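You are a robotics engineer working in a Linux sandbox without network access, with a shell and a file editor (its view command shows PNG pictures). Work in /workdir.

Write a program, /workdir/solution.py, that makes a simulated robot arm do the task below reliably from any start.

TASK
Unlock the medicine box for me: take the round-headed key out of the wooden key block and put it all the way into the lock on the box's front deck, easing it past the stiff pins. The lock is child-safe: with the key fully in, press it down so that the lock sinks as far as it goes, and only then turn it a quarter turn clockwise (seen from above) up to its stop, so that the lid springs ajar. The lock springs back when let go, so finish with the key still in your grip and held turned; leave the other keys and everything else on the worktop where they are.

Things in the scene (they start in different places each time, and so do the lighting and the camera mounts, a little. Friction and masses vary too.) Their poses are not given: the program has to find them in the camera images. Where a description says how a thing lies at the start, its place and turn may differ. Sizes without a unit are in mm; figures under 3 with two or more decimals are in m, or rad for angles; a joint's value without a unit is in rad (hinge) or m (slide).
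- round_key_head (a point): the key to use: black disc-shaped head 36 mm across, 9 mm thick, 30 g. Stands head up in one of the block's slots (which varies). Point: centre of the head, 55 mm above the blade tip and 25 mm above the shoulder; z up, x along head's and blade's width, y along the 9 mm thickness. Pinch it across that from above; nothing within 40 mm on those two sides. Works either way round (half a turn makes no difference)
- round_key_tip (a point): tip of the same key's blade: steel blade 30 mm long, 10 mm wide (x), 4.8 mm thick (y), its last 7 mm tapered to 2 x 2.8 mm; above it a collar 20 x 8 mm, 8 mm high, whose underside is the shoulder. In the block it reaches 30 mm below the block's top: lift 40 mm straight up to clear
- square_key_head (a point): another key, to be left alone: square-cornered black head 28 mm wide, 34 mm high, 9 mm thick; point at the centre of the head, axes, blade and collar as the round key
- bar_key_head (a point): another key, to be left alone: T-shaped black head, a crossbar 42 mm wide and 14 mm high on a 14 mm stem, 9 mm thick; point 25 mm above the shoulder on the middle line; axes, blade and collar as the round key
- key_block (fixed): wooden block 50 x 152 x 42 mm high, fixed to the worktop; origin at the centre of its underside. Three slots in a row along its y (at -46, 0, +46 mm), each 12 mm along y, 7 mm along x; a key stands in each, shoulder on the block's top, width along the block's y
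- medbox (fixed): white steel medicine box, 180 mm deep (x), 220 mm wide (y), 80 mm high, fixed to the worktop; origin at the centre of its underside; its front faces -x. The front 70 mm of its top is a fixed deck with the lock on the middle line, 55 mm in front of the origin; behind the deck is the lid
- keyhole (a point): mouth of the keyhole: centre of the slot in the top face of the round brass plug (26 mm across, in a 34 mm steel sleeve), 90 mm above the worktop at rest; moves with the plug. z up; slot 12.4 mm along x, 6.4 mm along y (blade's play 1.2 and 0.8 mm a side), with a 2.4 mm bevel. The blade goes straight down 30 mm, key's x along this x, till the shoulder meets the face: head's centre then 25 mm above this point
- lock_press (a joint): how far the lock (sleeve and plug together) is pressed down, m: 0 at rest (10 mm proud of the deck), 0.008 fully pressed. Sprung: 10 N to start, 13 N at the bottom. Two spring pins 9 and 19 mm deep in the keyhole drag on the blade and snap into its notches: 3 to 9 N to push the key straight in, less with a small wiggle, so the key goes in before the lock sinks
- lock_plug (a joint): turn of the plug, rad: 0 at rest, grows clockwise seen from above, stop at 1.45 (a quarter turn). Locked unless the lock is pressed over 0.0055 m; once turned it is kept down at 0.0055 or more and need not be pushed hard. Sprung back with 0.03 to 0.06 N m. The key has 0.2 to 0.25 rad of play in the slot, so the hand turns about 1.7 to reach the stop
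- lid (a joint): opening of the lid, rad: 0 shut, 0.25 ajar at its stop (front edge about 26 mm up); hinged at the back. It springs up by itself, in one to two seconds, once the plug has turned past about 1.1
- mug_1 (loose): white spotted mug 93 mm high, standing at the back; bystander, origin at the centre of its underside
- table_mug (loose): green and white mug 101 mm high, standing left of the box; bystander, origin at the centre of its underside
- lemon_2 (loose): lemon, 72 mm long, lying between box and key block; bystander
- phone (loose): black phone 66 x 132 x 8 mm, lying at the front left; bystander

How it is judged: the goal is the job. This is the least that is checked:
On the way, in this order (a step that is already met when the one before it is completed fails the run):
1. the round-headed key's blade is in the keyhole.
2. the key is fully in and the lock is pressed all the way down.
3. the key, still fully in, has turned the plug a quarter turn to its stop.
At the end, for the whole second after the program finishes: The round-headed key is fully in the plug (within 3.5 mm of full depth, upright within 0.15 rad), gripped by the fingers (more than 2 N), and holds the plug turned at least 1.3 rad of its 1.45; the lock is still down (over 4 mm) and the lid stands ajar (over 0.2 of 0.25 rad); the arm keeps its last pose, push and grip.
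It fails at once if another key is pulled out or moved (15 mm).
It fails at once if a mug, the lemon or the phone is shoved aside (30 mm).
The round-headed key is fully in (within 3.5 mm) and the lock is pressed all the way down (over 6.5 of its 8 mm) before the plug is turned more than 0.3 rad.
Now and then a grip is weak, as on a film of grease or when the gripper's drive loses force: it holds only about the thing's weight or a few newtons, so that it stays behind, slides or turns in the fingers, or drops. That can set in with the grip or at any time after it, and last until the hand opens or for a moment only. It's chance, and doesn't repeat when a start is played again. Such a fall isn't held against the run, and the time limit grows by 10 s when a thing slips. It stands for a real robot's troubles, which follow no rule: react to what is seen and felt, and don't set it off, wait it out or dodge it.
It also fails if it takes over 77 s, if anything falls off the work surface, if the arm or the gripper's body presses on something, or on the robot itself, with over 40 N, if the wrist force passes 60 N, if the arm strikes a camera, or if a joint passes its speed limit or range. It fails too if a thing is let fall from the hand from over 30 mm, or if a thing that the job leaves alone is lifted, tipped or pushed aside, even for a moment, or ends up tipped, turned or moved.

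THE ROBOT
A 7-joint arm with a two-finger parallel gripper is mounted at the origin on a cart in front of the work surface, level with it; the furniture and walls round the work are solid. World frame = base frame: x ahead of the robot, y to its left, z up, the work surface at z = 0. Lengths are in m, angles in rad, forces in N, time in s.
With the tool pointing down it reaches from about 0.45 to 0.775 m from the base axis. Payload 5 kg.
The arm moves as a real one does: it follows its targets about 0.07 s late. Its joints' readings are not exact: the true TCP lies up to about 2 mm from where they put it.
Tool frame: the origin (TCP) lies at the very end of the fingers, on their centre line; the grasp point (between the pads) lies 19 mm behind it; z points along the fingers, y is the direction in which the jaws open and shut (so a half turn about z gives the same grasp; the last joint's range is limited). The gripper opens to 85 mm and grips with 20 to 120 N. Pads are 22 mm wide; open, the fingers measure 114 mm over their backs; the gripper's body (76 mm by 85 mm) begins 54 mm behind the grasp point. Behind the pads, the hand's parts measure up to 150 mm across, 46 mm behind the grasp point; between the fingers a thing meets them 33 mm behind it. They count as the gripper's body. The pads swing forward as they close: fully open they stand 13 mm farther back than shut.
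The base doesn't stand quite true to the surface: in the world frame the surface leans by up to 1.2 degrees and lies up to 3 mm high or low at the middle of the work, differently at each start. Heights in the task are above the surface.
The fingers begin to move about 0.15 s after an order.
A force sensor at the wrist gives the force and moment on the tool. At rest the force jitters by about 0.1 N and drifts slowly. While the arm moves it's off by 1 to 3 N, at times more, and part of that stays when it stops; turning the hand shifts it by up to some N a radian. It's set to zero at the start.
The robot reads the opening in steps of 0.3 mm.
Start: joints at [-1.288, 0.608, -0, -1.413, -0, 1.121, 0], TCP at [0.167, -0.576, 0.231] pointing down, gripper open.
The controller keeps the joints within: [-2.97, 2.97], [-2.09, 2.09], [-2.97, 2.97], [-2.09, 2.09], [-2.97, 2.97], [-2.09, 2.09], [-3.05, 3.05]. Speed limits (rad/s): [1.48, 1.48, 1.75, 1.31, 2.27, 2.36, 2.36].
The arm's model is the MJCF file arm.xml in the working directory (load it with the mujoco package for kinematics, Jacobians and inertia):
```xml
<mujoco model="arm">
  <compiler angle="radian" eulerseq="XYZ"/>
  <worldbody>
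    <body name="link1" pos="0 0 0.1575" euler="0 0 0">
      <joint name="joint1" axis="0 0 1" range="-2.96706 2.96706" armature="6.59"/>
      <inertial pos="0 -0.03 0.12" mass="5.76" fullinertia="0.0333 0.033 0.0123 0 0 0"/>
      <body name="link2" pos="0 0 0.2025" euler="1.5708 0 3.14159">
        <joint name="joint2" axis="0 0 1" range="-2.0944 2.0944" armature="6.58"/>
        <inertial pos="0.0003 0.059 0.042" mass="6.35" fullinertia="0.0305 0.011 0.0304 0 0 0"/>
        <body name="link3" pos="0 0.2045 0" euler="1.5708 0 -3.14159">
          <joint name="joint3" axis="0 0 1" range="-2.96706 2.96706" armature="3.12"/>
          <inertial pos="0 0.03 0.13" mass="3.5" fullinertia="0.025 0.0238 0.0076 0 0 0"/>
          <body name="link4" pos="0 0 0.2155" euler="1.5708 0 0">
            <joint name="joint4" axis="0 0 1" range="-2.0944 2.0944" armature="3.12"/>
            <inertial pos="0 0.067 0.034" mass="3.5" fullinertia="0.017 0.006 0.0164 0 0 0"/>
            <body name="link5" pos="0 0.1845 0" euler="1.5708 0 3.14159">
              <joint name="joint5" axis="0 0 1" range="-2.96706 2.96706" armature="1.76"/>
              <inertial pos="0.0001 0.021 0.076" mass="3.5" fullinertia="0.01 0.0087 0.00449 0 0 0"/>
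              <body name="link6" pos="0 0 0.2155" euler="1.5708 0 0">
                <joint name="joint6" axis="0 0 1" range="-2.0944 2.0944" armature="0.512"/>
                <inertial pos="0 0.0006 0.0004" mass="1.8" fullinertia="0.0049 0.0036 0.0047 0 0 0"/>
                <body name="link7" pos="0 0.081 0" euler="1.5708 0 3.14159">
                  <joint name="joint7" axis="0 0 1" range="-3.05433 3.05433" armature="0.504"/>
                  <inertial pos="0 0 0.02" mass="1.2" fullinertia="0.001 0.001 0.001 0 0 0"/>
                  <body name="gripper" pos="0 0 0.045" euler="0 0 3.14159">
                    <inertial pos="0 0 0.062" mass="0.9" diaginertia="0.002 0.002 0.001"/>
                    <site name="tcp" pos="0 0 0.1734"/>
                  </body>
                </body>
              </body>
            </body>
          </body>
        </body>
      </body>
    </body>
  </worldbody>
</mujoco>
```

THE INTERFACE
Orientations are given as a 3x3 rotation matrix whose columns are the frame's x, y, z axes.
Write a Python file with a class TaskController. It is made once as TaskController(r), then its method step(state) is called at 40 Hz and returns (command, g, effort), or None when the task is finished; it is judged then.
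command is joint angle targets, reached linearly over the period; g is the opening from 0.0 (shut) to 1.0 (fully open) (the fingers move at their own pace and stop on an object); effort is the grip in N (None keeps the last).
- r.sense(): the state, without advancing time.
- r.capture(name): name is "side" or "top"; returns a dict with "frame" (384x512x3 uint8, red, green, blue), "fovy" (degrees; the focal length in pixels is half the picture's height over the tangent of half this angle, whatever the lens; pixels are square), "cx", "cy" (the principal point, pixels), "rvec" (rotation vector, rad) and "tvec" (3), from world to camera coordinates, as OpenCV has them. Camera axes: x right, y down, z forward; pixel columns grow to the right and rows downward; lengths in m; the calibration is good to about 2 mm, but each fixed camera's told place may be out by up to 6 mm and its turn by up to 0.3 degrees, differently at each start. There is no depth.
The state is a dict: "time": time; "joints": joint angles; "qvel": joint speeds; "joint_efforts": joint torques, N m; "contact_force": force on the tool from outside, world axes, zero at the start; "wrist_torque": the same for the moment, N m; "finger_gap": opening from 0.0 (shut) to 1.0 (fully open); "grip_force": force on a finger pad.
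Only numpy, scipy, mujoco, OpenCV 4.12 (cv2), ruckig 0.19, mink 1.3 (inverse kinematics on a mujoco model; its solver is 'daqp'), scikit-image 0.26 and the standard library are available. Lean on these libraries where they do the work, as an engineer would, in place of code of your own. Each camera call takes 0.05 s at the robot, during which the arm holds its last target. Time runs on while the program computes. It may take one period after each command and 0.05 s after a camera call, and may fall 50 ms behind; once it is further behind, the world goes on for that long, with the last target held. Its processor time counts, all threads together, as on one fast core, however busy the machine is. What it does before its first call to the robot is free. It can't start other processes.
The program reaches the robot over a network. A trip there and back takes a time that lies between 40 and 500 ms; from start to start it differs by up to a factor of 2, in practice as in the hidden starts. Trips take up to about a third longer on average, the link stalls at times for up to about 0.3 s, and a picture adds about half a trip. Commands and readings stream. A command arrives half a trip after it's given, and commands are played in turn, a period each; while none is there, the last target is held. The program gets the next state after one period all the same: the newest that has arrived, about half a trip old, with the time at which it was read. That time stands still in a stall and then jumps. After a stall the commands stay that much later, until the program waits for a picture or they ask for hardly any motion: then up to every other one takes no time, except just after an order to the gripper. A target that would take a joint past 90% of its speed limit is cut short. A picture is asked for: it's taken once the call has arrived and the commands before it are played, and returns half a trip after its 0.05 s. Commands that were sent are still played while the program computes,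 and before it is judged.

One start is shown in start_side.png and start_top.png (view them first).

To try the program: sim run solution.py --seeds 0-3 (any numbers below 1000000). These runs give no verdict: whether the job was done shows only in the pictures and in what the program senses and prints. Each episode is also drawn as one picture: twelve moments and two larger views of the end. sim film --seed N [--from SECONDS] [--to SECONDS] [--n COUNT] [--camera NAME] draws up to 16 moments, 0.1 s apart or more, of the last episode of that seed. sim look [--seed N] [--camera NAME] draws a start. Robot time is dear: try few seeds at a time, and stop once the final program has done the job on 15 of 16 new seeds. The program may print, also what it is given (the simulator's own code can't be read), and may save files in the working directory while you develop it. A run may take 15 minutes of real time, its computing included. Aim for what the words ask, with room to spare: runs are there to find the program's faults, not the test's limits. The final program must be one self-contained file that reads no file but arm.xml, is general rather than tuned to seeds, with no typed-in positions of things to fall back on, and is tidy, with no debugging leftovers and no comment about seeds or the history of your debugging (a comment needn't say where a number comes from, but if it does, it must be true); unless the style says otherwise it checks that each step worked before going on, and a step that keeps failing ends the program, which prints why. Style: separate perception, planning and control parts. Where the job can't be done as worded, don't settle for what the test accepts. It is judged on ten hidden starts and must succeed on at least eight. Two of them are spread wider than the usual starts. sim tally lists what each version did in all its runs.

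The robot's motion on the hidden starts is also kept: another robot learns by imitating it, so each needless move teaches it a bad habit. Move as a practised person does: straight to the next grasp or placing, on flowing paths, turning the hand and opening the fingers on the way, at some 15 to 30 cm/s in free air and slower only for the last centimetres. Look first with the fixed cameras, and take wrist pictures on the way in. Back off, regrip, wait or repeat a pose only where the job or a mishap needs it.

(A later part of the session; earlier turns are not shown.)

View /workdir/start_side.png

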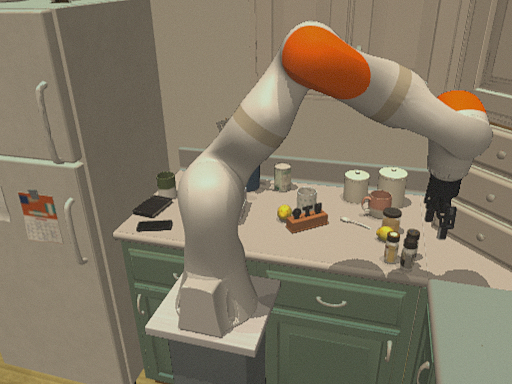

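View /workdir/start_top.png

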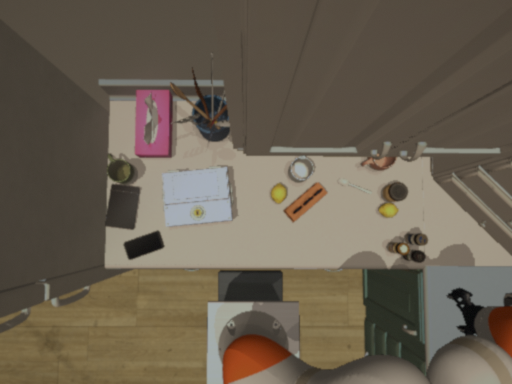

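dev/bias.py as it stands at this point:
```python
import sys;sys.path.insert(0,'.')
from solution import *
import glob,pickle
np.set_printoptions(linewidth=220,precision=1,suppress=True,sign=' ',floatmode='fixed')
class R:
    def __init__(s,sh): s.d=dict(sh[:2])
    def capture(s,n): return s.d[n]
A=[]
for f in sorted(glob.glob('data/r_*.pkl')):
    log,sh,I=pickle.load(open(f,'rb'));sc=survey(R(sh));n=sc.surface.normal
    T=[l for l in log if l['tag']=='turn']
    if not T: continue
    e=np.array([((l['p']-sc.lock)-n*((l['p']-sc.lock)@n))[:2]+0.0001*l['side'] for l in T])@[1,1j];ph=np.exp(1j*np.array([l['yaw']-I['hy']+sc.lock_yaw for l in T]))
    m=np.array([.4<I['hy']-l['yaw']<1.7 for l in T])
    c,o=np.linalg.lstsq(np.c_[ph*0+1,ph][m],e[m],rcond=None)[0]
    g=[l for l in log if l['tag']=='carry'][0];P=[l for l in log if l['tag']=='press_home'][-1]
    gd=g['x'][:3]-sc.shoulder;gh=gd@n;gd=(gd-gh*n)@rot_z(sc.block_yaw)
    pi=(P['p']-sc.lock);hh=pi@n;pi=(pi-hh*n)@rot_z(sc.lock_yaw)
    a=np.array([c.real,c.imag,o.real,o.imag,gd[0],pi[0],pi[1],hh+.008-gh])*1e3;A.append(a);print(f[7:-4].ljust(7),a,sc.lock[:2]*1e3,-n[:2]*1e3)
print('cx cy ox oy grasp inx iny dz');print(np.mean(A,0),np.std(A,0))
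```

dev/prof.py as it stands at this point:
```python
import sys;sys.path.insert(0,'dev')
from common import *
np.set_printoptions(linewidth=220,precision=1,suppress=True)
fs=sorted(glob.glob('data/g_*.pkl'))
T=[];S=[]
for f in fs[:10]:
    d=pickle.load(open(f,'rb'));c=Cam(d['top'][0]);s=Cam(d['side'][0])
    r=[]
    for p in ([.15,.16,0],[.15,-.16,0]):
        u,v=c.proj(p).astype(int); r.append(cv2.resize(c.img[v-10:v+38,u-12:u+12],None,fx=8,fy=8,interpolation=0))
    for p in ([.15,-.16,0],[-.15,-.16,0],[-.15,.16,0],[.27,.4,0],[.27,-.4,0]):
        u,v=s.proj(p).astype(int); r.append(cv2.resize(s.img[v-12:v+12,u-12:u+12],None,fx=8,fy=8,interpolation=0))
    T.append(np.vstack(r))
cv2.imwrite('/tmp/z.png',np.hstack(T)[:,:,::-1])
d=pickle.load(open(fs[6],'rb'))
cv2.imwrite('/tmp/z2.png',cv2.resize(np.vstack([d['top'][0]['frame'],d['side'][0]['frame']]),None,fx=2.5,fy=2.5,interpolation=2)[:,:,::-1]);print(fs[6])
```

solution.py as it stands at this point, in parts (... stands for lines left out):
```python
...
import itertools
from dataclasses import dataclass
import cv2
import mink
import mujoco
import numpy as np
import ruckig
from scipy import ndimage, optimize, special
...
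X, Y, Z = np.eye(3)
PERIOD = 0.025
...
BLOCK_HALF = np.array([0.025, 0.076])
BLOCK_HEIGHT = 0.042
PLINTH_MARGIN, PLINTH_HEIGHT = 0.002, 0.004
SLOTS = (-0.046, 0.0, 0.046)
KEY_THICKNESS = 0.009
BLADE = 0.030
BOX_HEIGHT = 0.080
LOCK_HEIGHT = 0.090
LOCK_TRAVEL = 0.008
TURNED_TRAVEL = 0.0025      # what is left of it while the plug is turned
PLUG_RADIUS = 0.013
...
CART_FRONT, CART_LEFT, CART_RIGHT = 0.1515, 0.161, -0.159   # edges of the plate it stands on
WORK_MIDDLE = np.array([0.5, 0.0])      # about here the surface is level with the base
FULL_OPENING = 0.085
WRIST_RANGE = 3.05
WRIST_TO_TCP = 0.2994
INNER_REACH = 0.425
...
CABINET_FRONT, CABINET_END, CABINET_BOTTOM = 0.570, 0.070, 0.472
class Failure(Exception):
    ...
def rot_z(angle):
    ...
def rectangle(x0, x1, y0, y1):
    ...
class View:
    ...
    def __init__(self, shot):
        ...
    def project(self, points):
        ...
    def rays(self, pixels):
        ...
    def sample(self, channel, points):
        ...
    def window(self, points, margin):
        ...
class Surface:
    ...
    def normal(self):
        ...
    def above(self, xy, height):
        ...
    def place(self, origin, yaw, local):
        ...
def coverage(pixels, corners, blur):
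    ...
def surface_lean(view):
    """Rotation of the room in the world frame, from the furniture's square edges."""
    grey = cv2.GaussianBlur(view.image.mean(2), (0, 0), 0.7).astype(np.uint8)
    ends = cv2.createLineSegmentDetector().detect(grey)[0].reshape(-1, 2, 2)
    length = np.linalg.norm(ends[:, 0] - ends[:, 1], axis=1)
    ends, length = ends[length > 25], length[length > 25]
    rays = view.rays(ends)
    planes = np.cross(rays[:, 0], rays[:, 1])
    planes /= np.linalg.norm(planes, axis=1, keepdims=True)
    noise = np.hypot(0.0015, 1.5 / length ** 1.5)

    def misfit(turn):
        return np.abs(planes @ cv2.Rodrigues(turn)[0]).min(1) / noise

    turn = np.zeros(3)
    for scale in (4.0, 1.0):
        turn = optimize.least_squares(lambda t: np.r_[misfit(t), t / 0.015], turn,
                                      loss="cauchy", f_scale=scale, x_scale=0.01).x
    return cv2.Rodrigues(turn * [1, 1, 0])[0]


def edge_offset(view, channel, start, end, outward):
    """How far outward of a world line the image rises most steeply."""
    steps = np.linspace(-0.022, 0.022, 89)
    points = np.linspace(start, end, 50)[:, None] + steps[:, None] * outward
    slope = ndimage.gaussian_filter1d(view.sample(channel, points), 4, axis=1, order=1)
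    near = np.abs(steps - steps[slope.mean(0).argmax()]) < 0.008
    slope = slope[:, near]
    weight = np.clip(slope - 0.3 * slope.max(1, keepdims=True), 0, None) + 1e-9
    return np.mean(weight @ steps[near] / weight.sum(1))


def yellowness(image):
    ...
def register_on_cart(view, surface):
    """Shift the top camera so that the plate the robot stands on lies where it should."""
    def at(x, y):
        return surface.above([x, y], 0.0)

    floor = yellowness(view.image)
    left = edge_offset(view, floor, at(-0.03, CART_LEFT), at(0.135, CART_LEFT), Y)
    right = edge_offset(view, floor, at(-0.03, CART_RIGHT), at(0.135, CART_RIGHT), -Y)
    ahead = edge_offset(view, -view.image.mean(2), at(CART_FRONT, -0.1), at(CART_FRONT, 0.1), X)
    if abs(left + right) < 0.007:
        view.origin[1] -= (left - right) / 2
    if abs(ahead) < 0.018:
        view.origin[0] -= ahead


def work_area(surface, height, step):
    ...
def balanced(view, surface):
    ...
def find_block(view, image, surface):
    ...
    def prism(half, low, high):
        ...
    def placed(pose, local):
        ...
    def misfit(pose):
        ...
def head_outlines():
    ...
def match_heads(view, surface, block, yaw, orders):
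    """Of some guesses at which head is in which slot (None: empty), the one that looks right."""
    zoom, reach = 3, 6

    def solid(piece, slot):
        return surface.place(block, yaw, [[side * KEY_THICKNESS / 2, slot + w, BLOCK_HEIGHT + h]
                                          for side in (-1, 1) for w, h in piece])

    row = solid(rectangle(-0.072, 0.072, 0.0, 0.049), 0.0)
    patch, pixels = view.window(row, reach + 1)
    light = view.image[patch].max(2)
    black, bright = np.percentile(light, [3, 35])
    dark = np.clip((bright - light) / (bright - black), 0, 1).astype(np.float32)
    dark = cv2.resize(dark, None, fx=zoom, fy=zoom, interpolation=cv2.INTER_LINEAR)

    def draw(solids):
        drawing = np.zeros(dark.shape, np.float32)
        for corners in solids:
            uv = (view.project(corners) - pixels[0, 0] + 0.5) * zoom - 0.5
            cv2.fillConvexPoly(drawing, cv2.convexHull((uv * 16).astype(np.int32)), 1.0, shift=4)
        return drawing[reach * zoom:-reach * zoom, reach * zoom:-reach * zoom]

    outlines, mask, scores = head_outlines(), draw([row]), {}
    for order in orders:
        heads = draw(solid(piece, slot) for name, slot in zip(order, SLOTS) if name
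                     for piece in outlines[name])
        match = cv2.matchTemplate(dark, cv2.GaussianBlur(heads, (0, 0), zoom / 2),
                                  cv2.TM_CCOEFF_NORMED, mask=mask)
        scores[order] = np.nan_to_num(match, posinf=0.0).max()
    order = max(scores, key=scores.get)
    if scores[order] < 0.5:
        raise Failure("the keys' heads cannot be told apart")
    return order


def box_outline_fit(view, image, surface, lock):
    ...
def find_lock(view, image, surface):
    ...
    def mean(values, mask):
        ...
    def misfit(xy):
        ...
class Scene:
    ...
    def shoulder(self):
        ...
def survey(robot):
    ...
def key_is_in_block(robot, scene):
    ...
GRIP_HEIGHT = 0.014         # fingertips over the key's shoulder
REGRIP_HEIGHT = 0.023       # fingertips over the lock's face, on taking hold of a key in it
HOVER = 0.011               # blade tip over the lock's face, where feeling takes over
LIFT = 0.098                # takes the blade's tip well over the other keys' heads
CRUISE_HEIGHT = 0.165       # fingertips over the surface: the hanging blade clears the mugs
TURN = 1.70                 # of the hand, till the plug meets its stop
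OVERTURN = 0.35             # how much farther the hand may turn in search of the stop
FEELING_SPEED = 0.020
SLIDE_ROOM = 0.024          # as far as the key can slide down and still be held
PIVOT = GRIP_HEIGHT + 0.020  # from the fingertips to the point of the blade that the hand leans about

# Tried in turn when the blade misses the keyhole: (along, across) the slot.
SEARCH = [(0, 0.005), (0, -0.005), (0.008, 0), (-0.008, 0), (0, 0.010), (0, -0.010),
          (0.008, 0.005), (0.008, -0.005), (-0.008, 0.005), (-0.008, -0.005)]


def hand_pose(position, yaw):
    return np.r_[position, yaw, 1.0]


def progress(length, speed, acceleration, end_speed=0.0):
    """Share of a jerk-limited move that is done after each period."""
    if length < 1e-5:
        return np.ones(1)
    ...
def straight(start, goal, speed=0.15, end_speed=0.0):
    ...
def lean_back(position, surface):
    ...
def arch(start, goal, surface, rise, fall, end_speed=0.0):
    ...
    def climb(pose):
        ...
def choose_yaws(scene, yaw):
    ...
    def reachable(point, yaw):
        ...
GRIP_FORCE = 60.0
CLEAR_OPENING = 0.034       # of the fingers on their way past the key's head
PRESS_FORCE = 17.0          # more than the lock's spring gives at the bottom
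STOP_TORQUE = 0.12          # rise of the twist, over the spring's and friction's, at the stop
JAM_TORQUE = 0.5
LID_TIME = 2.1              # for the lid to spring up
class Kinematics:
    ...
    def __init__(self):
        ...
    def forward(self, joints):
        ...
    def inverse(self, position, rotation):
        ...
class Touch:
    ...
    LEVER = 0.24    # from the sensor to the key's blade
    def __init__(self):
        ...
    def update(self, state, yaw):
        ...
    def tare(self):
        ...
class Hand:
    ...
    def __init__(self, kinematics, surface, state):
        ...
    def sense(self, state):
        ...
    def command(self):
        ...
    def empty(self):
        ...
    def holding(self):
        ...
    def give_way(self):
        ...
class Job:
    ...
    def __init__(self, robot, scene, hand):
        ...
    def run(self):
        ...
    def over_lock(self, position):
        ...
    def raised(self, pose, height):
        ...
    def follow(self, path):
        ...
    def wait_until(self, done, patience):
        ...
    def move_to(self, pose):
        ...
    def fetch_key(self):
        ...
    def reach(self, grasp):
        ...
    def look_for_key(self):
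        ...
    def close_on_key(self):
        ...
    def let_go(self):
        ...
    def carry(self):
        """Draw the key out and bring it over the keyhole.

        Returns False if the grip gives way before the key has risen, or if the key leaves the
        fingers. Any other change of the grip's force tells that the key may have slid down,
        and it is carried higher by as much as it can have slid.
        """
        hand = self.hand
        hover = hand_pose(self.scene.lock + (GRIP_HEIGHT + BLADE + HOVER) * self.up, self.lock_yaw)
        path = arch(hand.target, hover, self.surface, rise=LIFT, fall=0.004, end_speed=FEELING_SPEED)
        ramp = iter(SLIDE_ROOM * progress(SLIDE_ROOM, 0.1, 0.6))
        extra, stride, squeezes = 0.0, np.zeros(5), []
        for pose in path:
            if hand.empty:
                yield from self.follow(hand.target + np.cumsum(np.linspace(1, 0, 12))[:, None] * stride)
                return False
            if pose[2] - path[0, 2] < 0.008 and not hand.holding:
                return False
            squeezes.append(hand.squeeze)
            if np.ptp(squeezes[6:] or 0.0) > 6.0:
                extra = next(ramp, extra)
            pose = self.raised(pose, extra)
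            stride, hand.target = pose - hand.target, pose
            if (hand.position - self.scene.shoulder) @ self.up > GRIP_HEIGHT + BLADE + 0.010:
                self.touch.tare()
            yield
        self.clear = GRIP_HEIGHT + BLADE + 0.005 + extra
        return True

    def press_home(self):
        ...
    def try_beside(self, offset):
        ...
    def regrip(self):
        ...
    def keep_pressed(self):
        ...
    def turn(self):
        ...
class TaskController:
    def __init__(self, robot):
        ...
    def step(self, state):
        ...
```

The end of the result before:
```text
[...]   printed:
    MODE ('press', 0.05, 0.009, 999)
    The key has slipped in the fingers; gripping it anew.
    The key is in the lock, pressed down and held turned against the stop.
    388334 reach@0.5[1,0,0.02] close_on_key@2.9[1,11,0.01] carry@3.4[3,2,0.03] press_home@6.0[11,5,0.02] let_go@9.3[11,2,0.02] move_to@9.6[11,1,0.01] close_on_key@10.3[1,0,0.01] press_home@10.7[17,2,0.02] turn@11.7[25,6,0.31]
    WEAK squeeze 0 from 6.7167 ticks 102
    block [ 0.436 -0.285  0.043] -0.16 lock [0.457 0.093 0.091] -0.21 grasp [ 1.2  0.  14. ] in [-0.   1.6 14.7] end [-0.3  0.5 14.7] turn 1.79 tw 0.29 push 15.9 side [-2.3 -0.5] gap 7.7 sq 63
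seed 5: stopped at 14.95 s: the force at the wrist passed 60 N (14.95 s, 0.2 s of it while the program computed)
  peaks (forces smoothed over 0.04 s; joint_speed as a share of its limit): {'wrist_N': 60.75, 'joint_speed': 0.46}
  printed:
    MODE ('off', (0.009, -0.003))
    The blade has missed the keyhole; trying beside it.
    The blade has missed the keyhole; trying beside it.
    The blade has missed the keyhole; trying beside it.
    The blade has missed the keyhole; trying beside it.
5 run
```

```bash
cd /workdir; awk '$1>6.4 && NR%4==0' data/t_380654.txt | cut -c1-110
```

```text
 6.45 press_ 444.3 111.9 aim 49.5 h 54.7 turn -0.00 -0.00 side 0.0 -0.1 push 0.1 tw 0.00 | 0 7.9 61
 6.55 press_ 444.3 111.9 aim 47.5 h 52.7 turn -0.00 -0.00 side 0.0 -0.0 push 0.3 tw 0.02 | 0 7.9 61
 6.64 press_ 444.3 111.9 aim 45.5 h 50.8 turn -0.00 -0.00 side 0.0 -0.0 push 0.3 tw -0.01 | 0 7.9 61
 6.74 press_ 444.3 112.0 aim 43.5 h 48.8 turn -0.00 0.00 side -0.1 -0.1 push 0.3 tw 0.01 | 0 7.9 61
 6.84 press_ 444.3 112.0 aim 41.5 h 46.9 turn -0.00 -0.00 side 0.0 -0.0 push -0.2 tw -0.02 | 0 7.9 61
 6.94 press_ 444.3 112.0 aim 39.5 h 44.8 turn -0.00 0.00 side 0.1 -0.1 push -0.1 tw -0.01 | 0 7.9 61
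 7.04 press_ 444.3 112.1 aim 37.5 h 42.9 turn -0.00 -0.00 side -0.7 -0.1 push 9.5 tw -0.01 | 0 7.9 62
 7.15 press_ 444.3 112.1 aim 35.9 h 40.9 turn -0.00 -0.00 side -1.4 -0.3 push 10.1 tw -0.00 | 0 7.9 63
 7.25 press_ 444.3 112.1 aim 35.5 h 38.9 turn -0.00 -0.00 side -1.5 -0.3 push 11.2 tw 0.01 | 0 7.9 63
 7.35 press_ 444.3 112.1 aim 35.4 h 37.0 turn -0.00 0.00 side -1.4 -0.3 push 11.3 tw -0.00 | 0 7.9 63
 7.45 press_ 444.3 112.1 aim 35.2 h 35.9 turn -0.00 -0.00 side -1.5 -0.3 push 11.8 tw 0.03 | 0 7.9 63
 7.55 press_ 444.3 112.1 aim 34.9 h 35.6 turn -0.00 0.00 side -1.5 -0.5 push 11.9 tw -0.00 | 0 7.9 63
 7.65 press_ 444.3 112.1 aim 34.7 h 35.4 turn -0.00 -0.00 side -1.6 -0.6 push 12.0 tw -0.00 | 0 7.9 63
 7.75 press_ 444.3 112.1 aim 34.4 h 35.2 turn -0.00 0.00 side -1.6 -0.6 push 12.0 tw -0.00 | 0 7.9 63
 7.84 press_ 444.3 112.1 aim 34.2 h 34.9 turn -0.00 -0.00 side -1.6 -0.5 push 12.1 tw 0.00 | 0 7.9 63
 7.95 press_ 444.3 112.2 aim 33.9 h 34.6 turn -0.00 0.00 side -1.6 -0.5 push 12.2 tw 0.00 | 0 7.9 63
 8.05 press_ 444.3 112.2 aim 33.7 h 34.4 turn -0.00 0.00 side -2.0 -0.7 push 15.3 tw 0.00 | 0 7.9 63
 8.15 try_be 444.3 112.2 aim 33.6 h 34.3 turn -0.00 -0.00 side -2.5 -0.7 push 19.0 tw 0.03 | 0 7.9 64
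 8.25 try_be 444.3 112.1 aim 35.7 h 34.1 turn -0.00 -0.00 side -3.0 -0.8 push 22.7 tw 0.02 | 0 7.9 64
 8.35 try_be 444.3 112.0 aim 40.6 h 34.1 turn -0.00 -0.00 side -2.8 -0.7 push 17.8 tw 0.01 | 0 7.9 64
 8.44 try_be 444.3 111.9 aim 45.1 h 35.7 turn -0.00 0.00 side 0.5 -1.4 push 10.6 tw -0.01 | 0 7.9 63
 8.55 try_be 444.3 111.9 aim 46.3 h 40.7 turn -0.00 0.00 side -0.2 1.5 push 9.4 tw 0.00 | 0 7.9 62
 8.65 move_t 444.3 112.2 aim 46.3 h 44.9 turn -0.00 0.00 side 0.0 -0.0 push 0.7 tw -0.00 | 0 7.9 61
 8.75 move_t 444.6 114.4 aim 46.3 h 46.3 turn -0.00 -0.00 side -0.0 -0.0 push 0.2 tw 0.01 | 0 7.9 61
 8.84 move_t 444.8 116.6 aim 46.3 h 46.3 turn -0.00 -0.00 side -0.0 -0.1 push -0.1 tw 0.01 | 0 7.9 61
 8.95 move_t 444.8 116.9 aim 46.3 h 46.3 turn 0.00 0.00 side 0.0 -0.1 push 0.2 tw 0.01 | 0 7.9 61
 9.04 press_ 444.8 116.9 aim 44.8 h 46.3 turn 0.00 -0.00 side -0.1 0.2 push -0.0 tw -0.00 | 0 7.9 61
 9.15 press_ 444.8 117.0 aim 42.8 h 46.2 turn 0.00 -0.00 side -0.0 0.0 push 0.8 tw 0.00 | 0 7.9 61
 9.25 press_ 444.8 117.0 aim 40.8 h 44.9 turn 0.00 -0.00 side -0.0 -0.0 push 0.2 tw 0.01 | 0 7.9 61
 9.35 press_ 444.8 117.0 aim 38.8 h 42.8 turn 0.00 -0.00 side -0.7 -0.2 push 9.7 tw -0.00 | 0 7.9 62
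 9.45 press_ 444.8 117.1 aim 36.8 h 41.0 turn 0.00 -0.00 side -1.3 -0.4 push 9.9 tw 0.00 | 0 7.9 62
 9.55 press_ 444.8 117.1 aim 35.9 h 39.0 turn 0.00 0.00 side -1.4 -0.4 push 10.6 tw 0.01 | 0 7.9 63
 9.65 press_ 444.8 117.1 aim 35.7 h 37.1 turn 0.00 -0.00 side -1.4 -0.2 push 11.4 tw 0.01 | 0 7.9 63
 9.74 press_ 444.8 117.1 aim 35.5 h 36.2 turn 0.00 -0.00 side -1.4 -0.4 push 11.6 tw 0.01 | 0 7.9 63
 9.85 press_ 444.8 117.1 aim 35.3 h 35.9 turn 0.00 0.00 side -1.5 -0.4 push 11.9 tw -0.01 | 0 7.9 63
 9.94 press_ 444.8 117.1 aim 35.0 h 35.8 turn 0.00 0.00 side -1.6 -0.4 push 11.7 tw 0.00 | 0 7.9 63
10.05 press_ 444.8 117.1 aim 34.8 h 35.5 turn 0.00 -0.00 side -1.6 -0.5 push 12.0 tw -0.00 | 0 7.9 63
10.15 press_ 444.8 117.1 aim 34.5 h 35.3 turn 0.00 -0.00 side -1.6 -0.5 push 12.0 tw -0.00 | 0 7.9 63
10.25 press_ 444.8 117.1 aim 34.3 h 35.0 turn 0.00 0.00 side -1.6 -0.5 push 12.1 tw -0.00 | 0 7.9 63
10.35 press_ 444.8 117.1 aim 34.0 h 34.8 turn 0.00 0.00 side -1.6 -0.5 push 12.3 tw 0.01 | 0 7.9 63
10.44 press_ 444.8 117.1 aim 33.8 h 34.5 turn 0.00 -0.00 side -1.7 -0.5 push 13.1 tw 0.00 | 0 7.9 63
10.55 try_be 444.8 117.1 aim 33.6 h 34.3 turn 0.00 0.00 side -2.4 -0.7 push 17.6 tw 0.00 | 0 7.9 64
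10.65 try_be 444.8 117.1 aim 34.8 h 34.1 turn 0.00 -0.00 side -2.9 -0.8 push 21.0 tw 0.00 | 0 7.9 64
10.75 try_be 444.8 117.0 aim 39.3 h 34.1 turn 0.00 -0.00 side -3.0 -0.8 push 20.9 tw 0.00 | 0 7.9 64
10.85 try_be 444.8 116.9 aim 44.2 h 35.2 turn 0.00 0.00 side -1.2 -0.3 push 11.0 tw -0.00 | 0 7.9 63
10.94 try_be 444.8 116.9 aim 46.3 h 39.0 turn 0.00 -0.00 side -1.1 -0.7 push 9.8 tw 0.00 | 0 7.9 63
11.04 move_t 444.8 116.8 aim 46.3 h 43.9 turn 0.00 0.00 side -0.0 -0.1 push 0.9 tw -0.00 | 0 7.9 61
11.15 move_t 444.6 114.7 aim 46.3 h 46.2 turn 0.00 0.00 side 0.0 -0.0 push 0.1 tw 0.00 | 0 7.9 61
11.25 move_t 444.1 110.2 aim 46.3 h 46.4 turn 0.00 -0.00 side -0.0 0.0 push -0.1 tw 0.00 | 0 7.9 61
11.35 move_t 443.8 107.2 aim 46.3 h 46.3 turn 0.00 -0.00 side 0.1 0.0 push -0.1 tw -0.01 | 0 7.9 61
11.45 move_t 443.8 106.9 aim 46.3 h 46.3 turn 0.00 -0.00 side 0.0 -0.1 push 0.1 tw 0.01 | 0 7.9 61
11.55 press_ 443.8 107.0 aim 45.3 h 46.3 turn 0.00 0.00 side 0.0 -0.1 push 0.0 tw -0.01 | 0 7.9 61
11.64 press_ 443.8 107.0 aim 43.3 h 46.3 turn 0.00 0.00 side -0.0 0.0 push 0.1 tw -0.01 | 0 7.9 61
11.74 press_ 443.8 107.0 aim 41.3 h 45.5 turn 0.00 0.00 side 0.0 -0.0 push -0.1 tw 0.00 | 0 7.9 61
11.85 press_ 443.8 107.1 aim 39.3 h 43.4 turn 0.00 -0.00 side -0.0 0.0 push 0.4 tw 0.00 | 0 7.9 61
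11.94 press_ 443.8 107.1 aim 37.3 h 41.7 turn 0.00 -0.00 side -1.3 -0.2 push 9.6 tw -0.00 | 0 7.9 62
12.04 press_ 443.8 107.1 aim 35.6 h 39.7 turn 0.00 -0.00 side -1.4 -0.0 push 10.4 tw 0.01 | 0 7.9 62
12.14 press_ 443.8 107.2 aim 35.2 h 37.7 turn 0.00 0.00 side -1.5 -0.0 push 11.4 tw 0.01 | 0 7.9 62
12.24 press_ 443.8 107.2 aim 35.1 h 36.0 turn 0.00 0.00 side -1.5 -0.1 push 11.7 tw 0.02 | 0 7.9 63
12.33 press_ 443.8 107.2 aim 34.8 h 35.4 turn 0.00 -0.00 side -1.6 -0.2 push 12.0 tw 0.02 | 0 7.9 63
12.43 press_ 443.8 107.2 aim 34.6 h 35.3 turn 0.00 -0.00 side -1.7 -0.1 push 12.0 tw -0.01 | 0 7.9 63
12.54 press_ 443.8 107.2 aim 34.3 h 35.1 turn 0.00 -0.00 side -1.7 -0.2 push 11.9 tw 0.01 | 0 7.9 63
12.65 press_ 443.8 107.2 aim 34.1 h 34.8 turn 0.00 -0.00 side -1.8 -0.2 push 12.2 tw -0.00 | 0 7.9 63
12.75 press_ 443.8 107.2 aim 33.8 h 34.6 turn 0.00 0.00 side -1.7 -0.2 push 12.3 tw 0.02 | 0 7.9 63
12.85 press_ 443.8 107.2 aim 33.6 h 34.3 turn 0.00 -0.00 side -2.1 -0.2 push 15.6 tw 0.00 | 0 7.9 63
12.95 try_be 443.8 107.2 aim 33.8 h 34.2 turn 0.00 -0.00 side -2.6 -0.3 push 18.8 tw 0.01 | 0 7.9 64
13.05 try_be 443.8 107.1 aim 36.7 h 33.9 turn 0.00 -0.00 side -3.1 -0.4 push 22.1 tw 0.02 | 0 7.9 64
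13.15 try_be 443.8 107.0 aim 41.8 h 34.3 turn 0.00 0.00 side 1.5 -0.7 push 11.4 tw -0.01 | 0 7.9 63
13.24 try_be 443.8 107.0 aim 45.6 h 36.7 turn 0.00 0.00 side 2.3 -1.2 push 10.1 tw 0.01 | 0 7.9 63
13.35 try_be 443.8 106.9 aim 46.2 h 42.0 turn 0.00 0.00 side -0.7 0.1 push 9.0 tw 0.00 | 0 7.9 62
13.44 move_t 444.4 107.2 aim 46.2 h 45.3 turn 0.00 -0.00 side -0.1 -0.0 push 0.7 tw -0.00 | 0 7.9 61
13.53 move_t 447.5 108.8 aim 46.2 h 46.2 turn 0.00 -0.00 side -0.1 -0.0 push -0.0 tw 0.01 | 0 7.9 61
13.64 move_t 451.1 110.5 aim 46.2 h 46.2 turn 0.00 -0.00 side -0.2 -0.1 push -0.2 tw -0.01 | 0 7.9 61
13.75 move_t 452.3 111.1 aim 46.2 h 46.2 turn 0.00 0.00 side -0.0 -0.1 push 0.2 tw 0.00 | 0 7.9 61
13.84 move_t 452.3 111.1 aim 46.2 h 46.2 turn 0.00 -0.00 side 0.1 -0.0 push 0.1 tw 0.00 | 0 7.9 61
13.94 press_ 452.3 111.1 aim 44.2 h 46.2 turn 0.00 -0.00 side 0.1 -0.0 push -0.0 tw 0.00 | 0 7.9 61
14.05 press_ 452.3 111.2 aim 42.2 h 46.0 turn 0.00 -0.00 side -0.0 -0.0 push 0.4 tw 0.01 | 0 7.9 61
14.15 press_ 452.3 111.2 aim 40.2 h 44.3 turn 0.00 -0.00 side -0.1 -0.1 push 0.3 tw 0.01 | 0 7.9 61
14.25 press_ 452.3 111.3 aim 38.2 h 42.3 turn 0.00 0.00 side -0.0 0.0 push -0.1 tw -0.00 | 0 7.9 61
14.35 press_ 452.3 111.3 aim 36.2 h 40.2 turn 0.00 -0.00 side 0.7 -0.1 push 0.2 tw 0.00 | 0 7.9 61
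14.44 press_ 452.6 111.3 aim 34.2 h 38.5 turn 0.00 0.00 side 3.7 -0.5 push 3.2 tw -0.02 | 0 7.9 62
14.55 press_ 453.4 111.2 aim 32.7 h 36.5 turn 0.00 0.00 side 7.6 -0.9 push 6.7 tw -0.03 | 0 7.9 62
14.64 press_ 454.3 111.2 aim 31.5 h 34.7 turn 0.00 0.00 side 8.7 -1.2 push 1.7 tw -0.04 | 0 7.9 61
14.75 press_ 454.6 111.2 aim 30.0 h 32.9 turn 0.00 0.00 side 4.3 -0.4 push 9.5 tw -0.02 | 0 7.9 62
14.84 try_be 454.6 111.2 aim 29.8 h 32.1 turn 0.00 0.00 side -3.1 -0.2 push 32.1 tw 0.02 | 0 7.9 66
```

```bash
cd /workdir; python - <<'E'
import glob,pickle,numpy as np
for f in sorted(glob.glob('data/r_*.pkl')):
    log,sh,I=pickle.load(open(f,'rb'))
    idx=[i for i,l in enumerate(log) if l['tag']=='carry'];st=[i for i in idx if i-1 not in idx][-1]
    c=[log[i] for i in idx if i>=st][6:]
    print(f[7:-4],round(np.ptp([l['grip_force'] for l in c]),1),round(np.ptp([l['finger_gap']*85 for l in c]),1),round(c[0]['grip_force'],1),round(c[-1]['grip_force'],1))
E
python - <<'E'
import sys;sys.path.insert(0,'/workdir')
import glob,pickle,numpy as np,itertools
src=open('/workdir/solution.py').read().replace("    order = max(scores, key=scores.get)\n","    order = max(scores, key=scores.get); global SC; SC=scores\n")
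exec(src)
rng=np.random.default_rng(0)
class R:
    def __init__(s,d): s.d=d
    def capture(s,n): return s.d[n]
for f in sorted(glob.glob('/workdir/data/g_*.pkl')):
    d={k:v[0] for k,v in pickle.load(open(f,'rb')).items() if k!='st'};sc=survey(R(d));i=sc.heads.index('round')
    m=lambda:max(v for k,v in SC.items() if k[i]=='round')-max(v for k,v in SC.items() if k[i]!='round')
    a=(max(SC.values()),m());inb=key_is_in_block(R(d),sc);b=np.diff(sorted(SC.values()))[0];res=[]
    for gain,gam,haze in((.55,1,0),(1.3,1,0),(.7,1,50),(1,1.4,0)):
        tint=rng.uniform(.88,1.12,3)
        e={k:dict(v,frame=np.clip(255*(v['frame']/255)**gam*gain*tint+haze+rng.normal(0,3,v['frame'].shape),0,255).astype('u1')) for k,v in d.items()}
        try: s2=survey(R(e));res.append(f"{m():.3f} {np.linalg.norm(s2.lock-sc.lock)*1e3:.1f} {np.linalg.norm(s2.shoulder-sc.shoulder)*1e3:.1f} {s2.lock_yaw-sc.lock_yaw:+.2f}")
        except Failure as x: res.append(str(x))
    print(f[16:-4].ljust(7),np.round(a,3),inb,round(b,2),' | '.join(res))
E
```

```text
139740 55.3 0.9 60.1 4.8
247696 0.1 0.0 5.0 4.9
274014 0.1 0.0 59.6 59.5
327304 0.6 0.0 60.4 59.9
345523 0.4 0.0 61.1 60.7
353231 0.2 0.0 61.1 60.9
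367716 0.2 0.0 60.6 60.4
380654 0.1 0.0 61.0 60.9
388334 0.4 0.0 62.0 61.6
419047 0.4 0.0 60.1 59.7
420582 0.1 0.0 61.2 61.1
466762 61.5 3.1 60.3 60.0
491105 0.4 0.0 60.9 60.6
84623 0.8 0.0 60.5 59.8
121596  [0.853 0.024] True 0.33 0.025 0.2 0.5 +0.00 | 0.027 0.3 0.4 +0.00 | 0.027 0.1 0.3 +0.00 | 0.025 0.4 0.7 +0.00
139740  [0.869 0.025] True 0.38 0.027 0.6 0.1 +0.00 | 0.026 0.1 0.2 +0.00 | 0.025 0.3 0.2 +0.00 | 0.028 0.5 1.0 +0.00
247696  [0.919 0.035] True 0.35 0.037 0.1 0.4 +0.00 | 0.036 0.1 0.1 +0.00 | 0.035 0.2 0.4 +0.00 | 0.036 0.2 0.2 +0.00
274014  [0.887 0.028] True 0.31 0.029 0.2 0.1 +0.00 | 0.026 0.1 0.4 +0.00 | 0.030 0.2 0.5 +0.00 | 0.030 0.5 1.0 -0.01
327304  [0.892 0.023] True 0.35 0.022 0.2 0.8 +0.00 | 0.021 0.5 0.5 +0.00 | 0.022 0.2 0.1 +0.00 | 0.023 0.5 0.5 +0.00
345523  [0.899 0.034] True 0.32 0.034 0.0 0.2 +0.00 | 0.035 0.1 0.1 +0.00 | 0.037 0.2 0.2 +0.00 | 0.037 0.4 0.5 +0.00
353231  [0.893 0.037] True 0.36 0.040 0.4 0.2 +0.01 | 0.035 0.1 0.2 +0.00 | 0.036 0.1 0.2 +0.01 | 0.037 0.6 1.0 +0.00
367716  [0.866 0.028] True 0.36 0.027 0.5 0.2 -0.01 | 0.027 0.2 0.4 +0.00 | 0.028 0.2 0.5 -0.01 | 0.027 0.2 0.6 +0.00
380654  [0.89  0.026] True 0.34 0.024 0.2 0.2 +0.01 | 0.026 0.1 0.1 +0.00 | 0.027 0.2 0.2 +0.01 | 0.028 0.7 0.5 +0.00
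388334  [0.896 0.031] True 0.32 0.032 0.3 0.8 +0.01 | 0.031 0.2 0.2 +0.00 | 0.033 0.3 0.0 +0.01 | 0.034 0.5 0.7 +0.00
405384  [0.888 0.035] True 0.34 0.035 0.2 0.1 +0.00 | 0.035 0.2 0.3 +0.00 | 0.035 0.3 0.6 +0.00 | 0.035 0.5 0.4 +0.00
419047  [0.904 0.035] True 0.33 0.037 0.4 0.3 +0.00 | 0.035 0.4 0.3 +0.00 | 0.033 0.5 0.5 +0.01 | 0.035 0.5 0.6 +0.01
419326  [0.889 0.028] True 0.35 0.030 0.4 1.0 +0.00 | 0.030 0.2 0.2 +0.00 | 0.029 0.2 0.2 -0.01 | 0.029 0.2 0.6 +0.00
420582  [0.898 0.029] True 0.36 0.027 0.4 1.0 +0.00 | 0.027 0.3 0.8 +0.00 | 0.029 0.4 0.6 +0.01 | 0.029 0.7 1.1 +0.00
451704  [0.919 0.041] True 0.33 0.041 0.2 0.1 +0.00 | 0.041 0.1 0.3 +0.00 | 0.041 0.2 0.5 +0.00 | 0.042 0.4 0.4 +0.00
466762  [0.874 0.035] True 0.37 0.034 0.2 0.3 +0.00 | 0.037 0.2 0.2 +0.01 | 0.036 0.3 0.1 +0.01 | 0.034 0.5 0.6 +0.01
479386  [0.89 0.02] True 0.34 0.022 0.2 0.3 +0.00 | 0.019 0.1 0.3 +0.00 | 0.021 0.2 0.6 +0.00 | 0.020 0.5 0.5 +0.00
491105  [0.876 0.029] True 0.36 0.028 0.4 0.4 +0.00 | 0.031 0.0 0.2 +0.00 | 0.029 0.2 0.4 +0.00 | 0.031 0.4 0.5 +0.00
494665  [0.905 0.038] True 0.34 0.036 4.7 1.6 +0.00 | 0.038 0.2 0.3 +0.00 | 0.038 0.1 0.4 +0.00 | 0.037 0.5 0.3 +0.01
84623   [0.885 0.031] True 0.36 0.033 0.5 0.0 -0.01 | 0.033 0.1 0.1 +0.00 | 0.033 0.2 0.2 -0.02 | 0.035 0.4 0.6 -0.01
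```

```bash
cd /workdir; cat > dev/cart.py <<'E'
import glob,pickle,numpy as np,itertools
src=open('/workdir/solution.py').read().replace("    if abs(left + right)","    global CE; CE=np.array([left,right,ahead])*1e3\n    if abs(left + right)")
exec(src)
rng=np.random.default_rng(0);np.set_printoptions(precision=1,suppress=True,linewidth=200);ims=[]
for f in sorted(glob.glob('/workdir/data/g_*.pkl')):
    d={k:v[0] for k,v in pickle.load(open(f,'rb')).items() if k!='st'};S=Surface(surface_lean(View(d['side'])));T=View(d['top']);register_on_cart(T,S);c0=CE;D=[]
    for i in range(12):
        v=d['top'];e=dict(v,frame=np.clip(v['frame']*.55*rng.uniform(.88,1.12,3)+rng.normal(0,2,v['frame'].shape),0,255).astype('u1'));register_on_cart(View(e),S);D.append(CE-c0)
    print(f[16:-4].ljust(7),c0,np.abs(D).max(0))
    x,y=np.meshgrid(np.arange(.22,-.06,-.001),np.arange(.2,-.2,-.001),indexing='ij');o=T.sample(T.image,S.above(np.stack([x,y],-1),0)).astype('u1');o[68,::8]=o[::8,39]=o[::8,359]=(255,0,0);ims.append(o)
cv2.imwrite('/tmp/z.png',np.vstack([np.hstack(ims[i:i+5]) for i in range(0,20,5)])[:,:,::-1])
E
python dev/cart.py
```

View /tmp/z.png

```text
121596  [ 5.2 -5.7  0.5] [0.3 0.3 0. ]
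139740  [-1.9  1.   2.2] [0.3 0.2 0. ]
247696  [ 2.8 -3.   0.4] [0.2 0.4 0.1]
274014  [-1.8  2.4 -6. ] [0.5 0.3 0.1]
327304  [-5.4  6.5 -4.5] [0.3 0.5 0. ]
345523  [-1.7  2.  -1.1] [0.2 0.4 0. ]
353231  [ 6.9 -6.8 -3.8] [0.3 0.4 0. ]
367716  [-5.8  6.1  0.2] [0.5 0.3 0.2]
380654  [ 0.7 -1.6 -0.8] [0.2 0.4 0. ]
388334  [ 3.  -3.4 -5.5] [0.4 0.6 0. ]
405384  [ 5.1 -6.   3.7] [0.4 0.3 0.1]
419047  [ 1.9 -1.7  2.4] [0.4 0.2 0. ]
419326  [ 2.5 -2.6 -1.2] [0.8 0.4 0.1]
420582  [ 2.6 -2.2  7.2] [0.4 0.6 0.1]
451704  [ 3.4 -2.8 -6.2] [0.4 0.4 0. ]
466762  [ 2.2 -1.5  3.6] [0.5 0.2 0. ]
479386  [ 4.2 -2.9 -2.9] [0.4 0.4 0.1]
491105  [ 2.  -2.3  4.6] [0.5 0.3 0.1]
494665  [ 5.7 -5.9  2.8] [0.7 0.3 0.1]
84623   [-4.2  5.5 -1. ] [0.4 0.5 0.1]
```

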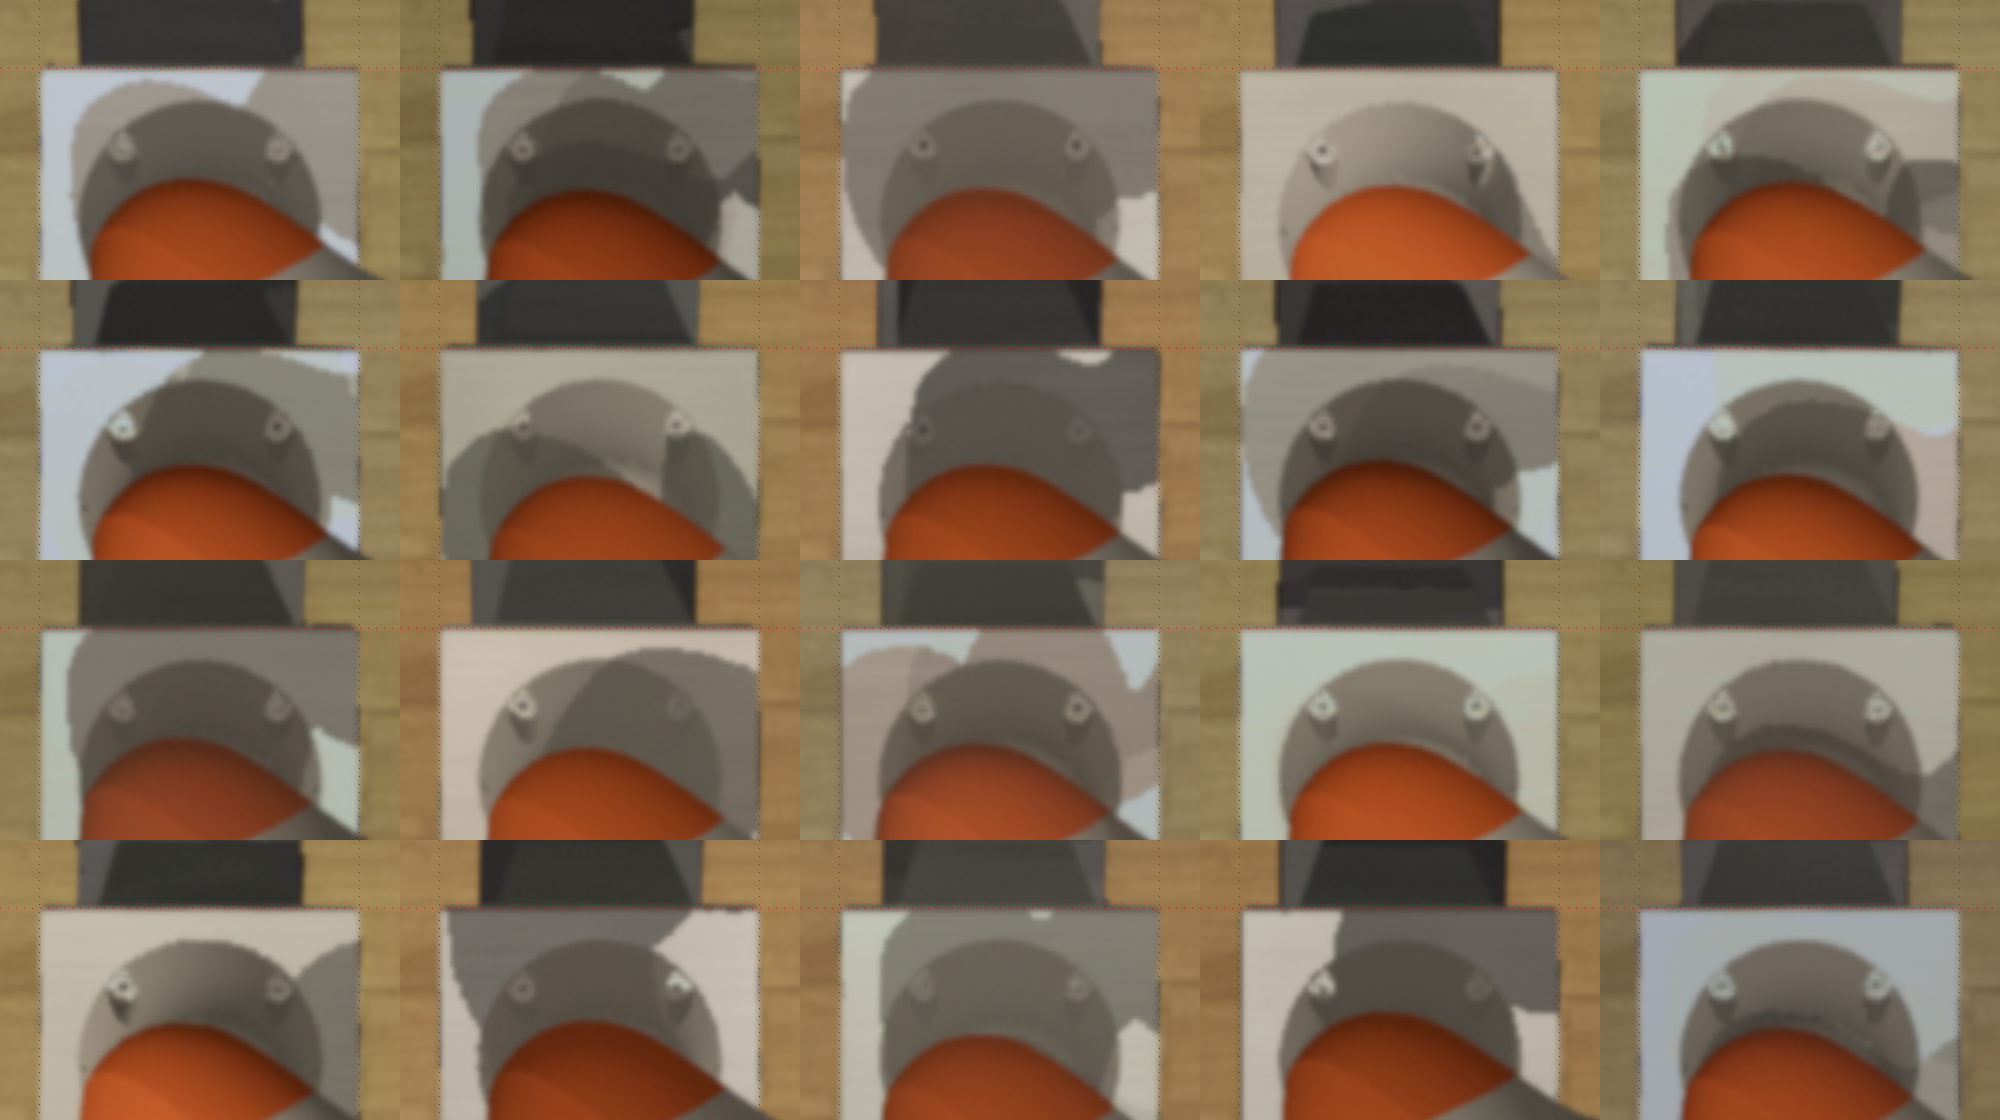

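```bash
cd /workdir; cat > dev/lean.py <<'E'
import glob,pickle,numpy as np,time
exec(open('/workdir/solution.py').read())
rng=np.random.default_rng(0);np.set_printoptions(precision=1,suppress=True,linewidth=200);A=[];M=[]
for f in sorted(glob.glob('/workdir/data/g_*.pkl')):
    v=pickle.load(open(f,'rb'))['side'][0];t=time.process_time();n0=surface_lean(View(v))[:2,2]*1e3;t=time.process_time()-t;D=[]
    for i in range(10):
        e=dict(v,frame=np.clip(v['frame']*.55*rng.uniform(.88,1.12,3)+rng.normal(0,2.5,v['frame'].shape),0,255).astype('u1'));D.append(surface_lean(View(e))[:2,2]*1e3-n0)
    A+=D;M.append(np.hypot(*n0))
print('noise rms',np.std(A,0),'max',np.abs(A).max(0),'time',t,'\nlean',np.sort(M))
E
python dev/lean.py
python - <<'E'
exec(open('dev/ed.py').read())
rep("""    grey = cv2.GaussianBlur(view.image.mean(2), (0, 0), 0.7).astype(np.uint8)
""","""    grey = cv2.GaussianBlur(view.image.mean(2), (0, 0), 0.7)
    grey = cv2.convertScaleAbs(grey, alpha=255 / np.percentile(grey, 95))
""")
rep("for scale in (4.0, 1.0):","for scale in (12.0, 4.0, 1.0):")
between("SEARCH = [","\n\ndef hand_pose","""SEARCH = [(0, 0.005), (0, -0.005), (0.006, 0), (-0.006, 0), (0, 0.009), (0, -0.009),
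          (0.006, 0.005), (0.006, -0.005), (-0.006, 0.005), (-0.006, -0.005)]
""")
rep("or 0.0) > 6.0:","or 0.0) > 2.5:")
rep("rise=LIFT, fall=0.004","rise=LIFT, fall=0.010")
save()
E
python dev/lean.py; python dev/bias.py | tail -16
```

```text
noise rms [1.8 0.7] max [6.9 2.5] time 0.02463423700000078 
lean [ 9.9 10.  10.1 11.5 12.  12.2 13.8 14.3 15.8 16.  17.  17.4 17.5 18.2 18.8 18.8 18.8 19.7 19.8 20.8]
noise rms [40.3  2.3] max [220.8  27.2] time 0.03032582299999831 
lean [  9.8   9.9   9.9  11.3  12.2  12.5  13.5  15.1  15.7  16.3  17.9  17.9  18.5  18.7  19.   19.1  19.5  21.6 178.2 181.4]
139740  [ 0.4 -1.1 -1.1  1.1  1.0 -0.3 -0.7 -4.3] [ 443.5   95.8] [  9.2  16.1]
247696  [-0.0  0.3  0.5  1.0  1.4  0.6  1.6 -4.9] [ 422.2  113.7] [-17.0   9.4]
274014  [ 1.7 -0.2 -0.4  0.7  1.7  1.6 -0.3 -0.4] [ 446.5  123.0] [ 7.2 -6.6]
327304  [-1.5 -1.2 -0.1  1.2 -1.0 -1.2 -0.9  0.5] [ 435.0   51.8] [-1.0 -9.9]
345523  [-0.5  0.3 -0.4  0.7  0.5 -0.6  0.2  1.0] [ 439.4  156.9] [-8.5 -5.1]
353231  [ 0.1  0.2 -0.7  0.5  1.3 -0.3 -0.4  0.6] [ 498.6  148.8] [-19.3  -3.3]
367716  [ 0.0 -1.1 -0.8  1.5  1.0  0.5  0.9 14.1] [ 407.8  121.6] [ 20.4   0.8]
380654  [-0.9  1.4 -0.8  0.4  1.4 -1.6  1.0 -1.3] [ 435.3  115.8] [  0.6  19.1]
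388334  [-1.1  1.4  0.6  1.1  1.2  0.0  1.6  9.2] [ 456.5   92.9] [-14.9  -2.1]
419047  [  9.8   0.3   1.5   0.8   9.4  11.2   3.2   4.7] [ 420.9  118.3] [-179.4   13.7]
420582  [-1.0  0.8  0.2  0.4  1.4 -0.6  0.6 -1.8] [ 470.6  253.3] [-18.3  -4.0]
466762  [-1.8  0.8 -0.0  1.0  0.1 -1.7  0.8  8.0] [ 447.4  191.4] [  5.5  16.8]
491105  [ 0.3  0.2  2.4  0.7  0.3  2.9  0.9 -0.5] [ 463.4  184.7] [-17.0   5.9]
84623   [-1.5 -2.5 -0.2  1.1 -0.4 -1.3 -1.0 -0.3] [ 415.1  111.2] [-10.9   3.3]
cx cy ox oy grasp inx iny dz
[ 0.3 -0.0  0.1  0.9  1.4  0.7  0.5  1.8] [ 2.8  1.1  0.9  0.3  2.3  3.2  1.1  5.2]
```

```bash
cd /workdir; python - <<'E'
exec(open('dev/ed.py').read())
between("    def misfit(turn):","def edge_offset",'''    def misfit(turn):
        """How far each edge is from running along the nearest of the turned room's axes."""
        return np.abs(planes + np.cross(planes, turn)).min(1) / noise

    limit = np.array([0.028, 0.028, 0.008])
    guesses = itertools.product(*[np.linspace(-0.024, 0.024, 13)] * 2, [0.0])
    turn = min(guesses, key=lambda guess: np.minimum(misfit(guess), 3.0).sum())
    turn = optimize.least_squares(misfit, turn, bounds=(-limit, limit), loss="cauchy", x_scale=0.01).x
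    return cv2.Rodrigues(turn * [1, 1, 0])[0]


''')
save()
E
python dev/lean.py; python dev/bias.py | tail -16; cp solution.py /tmp/a.py; sed -i 's/alpha=255 \/ np.percentile(grey, 95)/alpha=255 \/ np.percentile(grey, 99.5)/' solution.py; python dev/lean.py
```

```text
noise rms [0.8 0.5] max [2.7 1.6] time 0.03844963799999945 
lean [ 9.8 10.  10.1 11.4 12.3 12.6 13.5 14.7 15.2 15.8 15.9 16.5 18.  18.1 18.6 18.8 19.1 19.2 19.5 21.9]
139740  [ 0.4 -1.1 -1.1  1.1  1.0 -0.3 -0.7 -4.3] [ 443.5   95.8] [  9.3  16.1]
247696  [-0.0  0.3  0.5  1.0  1.4  0.6  1.6 -4.9] [ 422.2  113.7] [-17.1   9.4]
274014  [ 1.7 -0.2 -0.4  0.7  1.7  1.6 -0.3 -0.4] [ 446.5  123.0] [ 7.3 -6.6]
327304  [-1.5 -1.2 -0.1  1.2 -1.0 -1.2 -0.9  0.5] [ 435.0   51.8] [-1.0 -9.9]
345523  [-0.5  0.3 -0.4  0.7  0.5 -0.6  0.2  1.0] [ 439.4  156.9] [-8.7 -5.2]
353231  [ 0.1  0.2 -0.7  0.5  1.4 -0.3 -0.4  0.7] [ 498.5  148.8] [-19.6  -3.4]
367716  [ 0.0 -1.1 -0.8  1.5  1.0  0.5  0.9 14.1] [ 407.8  121.6] [ 20.7   0.9]
380654  [-0.9  1.4 -0.8  0.4  1.4 -1.6  1.0 -1.3] [ 435.3  115.8] [  0.6  19.1]
388334  [-1.1  1.4  0.6  1.1  1.2  0.0  1.6  9.2] [ 456.5   92.9] [-15.0  -2.2]
419047  [-2.0  1.3  1.5  0.9  0.0 -0.5  1.3  7.8] [ 433.0  117.5] [-6.6 13.8]
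420582  [-0.9  0.8  0.2  0.4  1.4 -0.6  0.6 -1.7] [ 470.6  253.3] [-18.4  -4.1]
466762  [-1.8  0.8 -0.0  1.0  0.1 -1.7  0.8  8.0] [ 447.4  191.4] [  5.6  16.9]
491105  [ 0.4  0.2  2.4  0.7  0.3  2.9  0.9 -0.5] [ 463.4  184.7] [-17.1   5.9]
84623   [-1.5 -2.5 -0.2  1.1 -0.4 -1.3 -1.0 -0.3] [ 415.1  111.2] [-10.9   3.3]
cx cy ox oy grasp inx iny dz
[-0.6  0.0  0.1  0.9  0.7 -0.2  0.4  2.0] [ 1.0  1.1  0.9  0.3  0.8  1.2  0.9  5.4]
noise rms [0.8 0.5] max [2.6 1.5] time 0.037204600999999116 
lean [ 9.5 10.2 10.3 10.8 12.5 12.6 13.5 14.4 15.3 15.8 15.9 17.2 17.7 18.2 18.3 19.  19.2 19.2 19.8 22.3]
```

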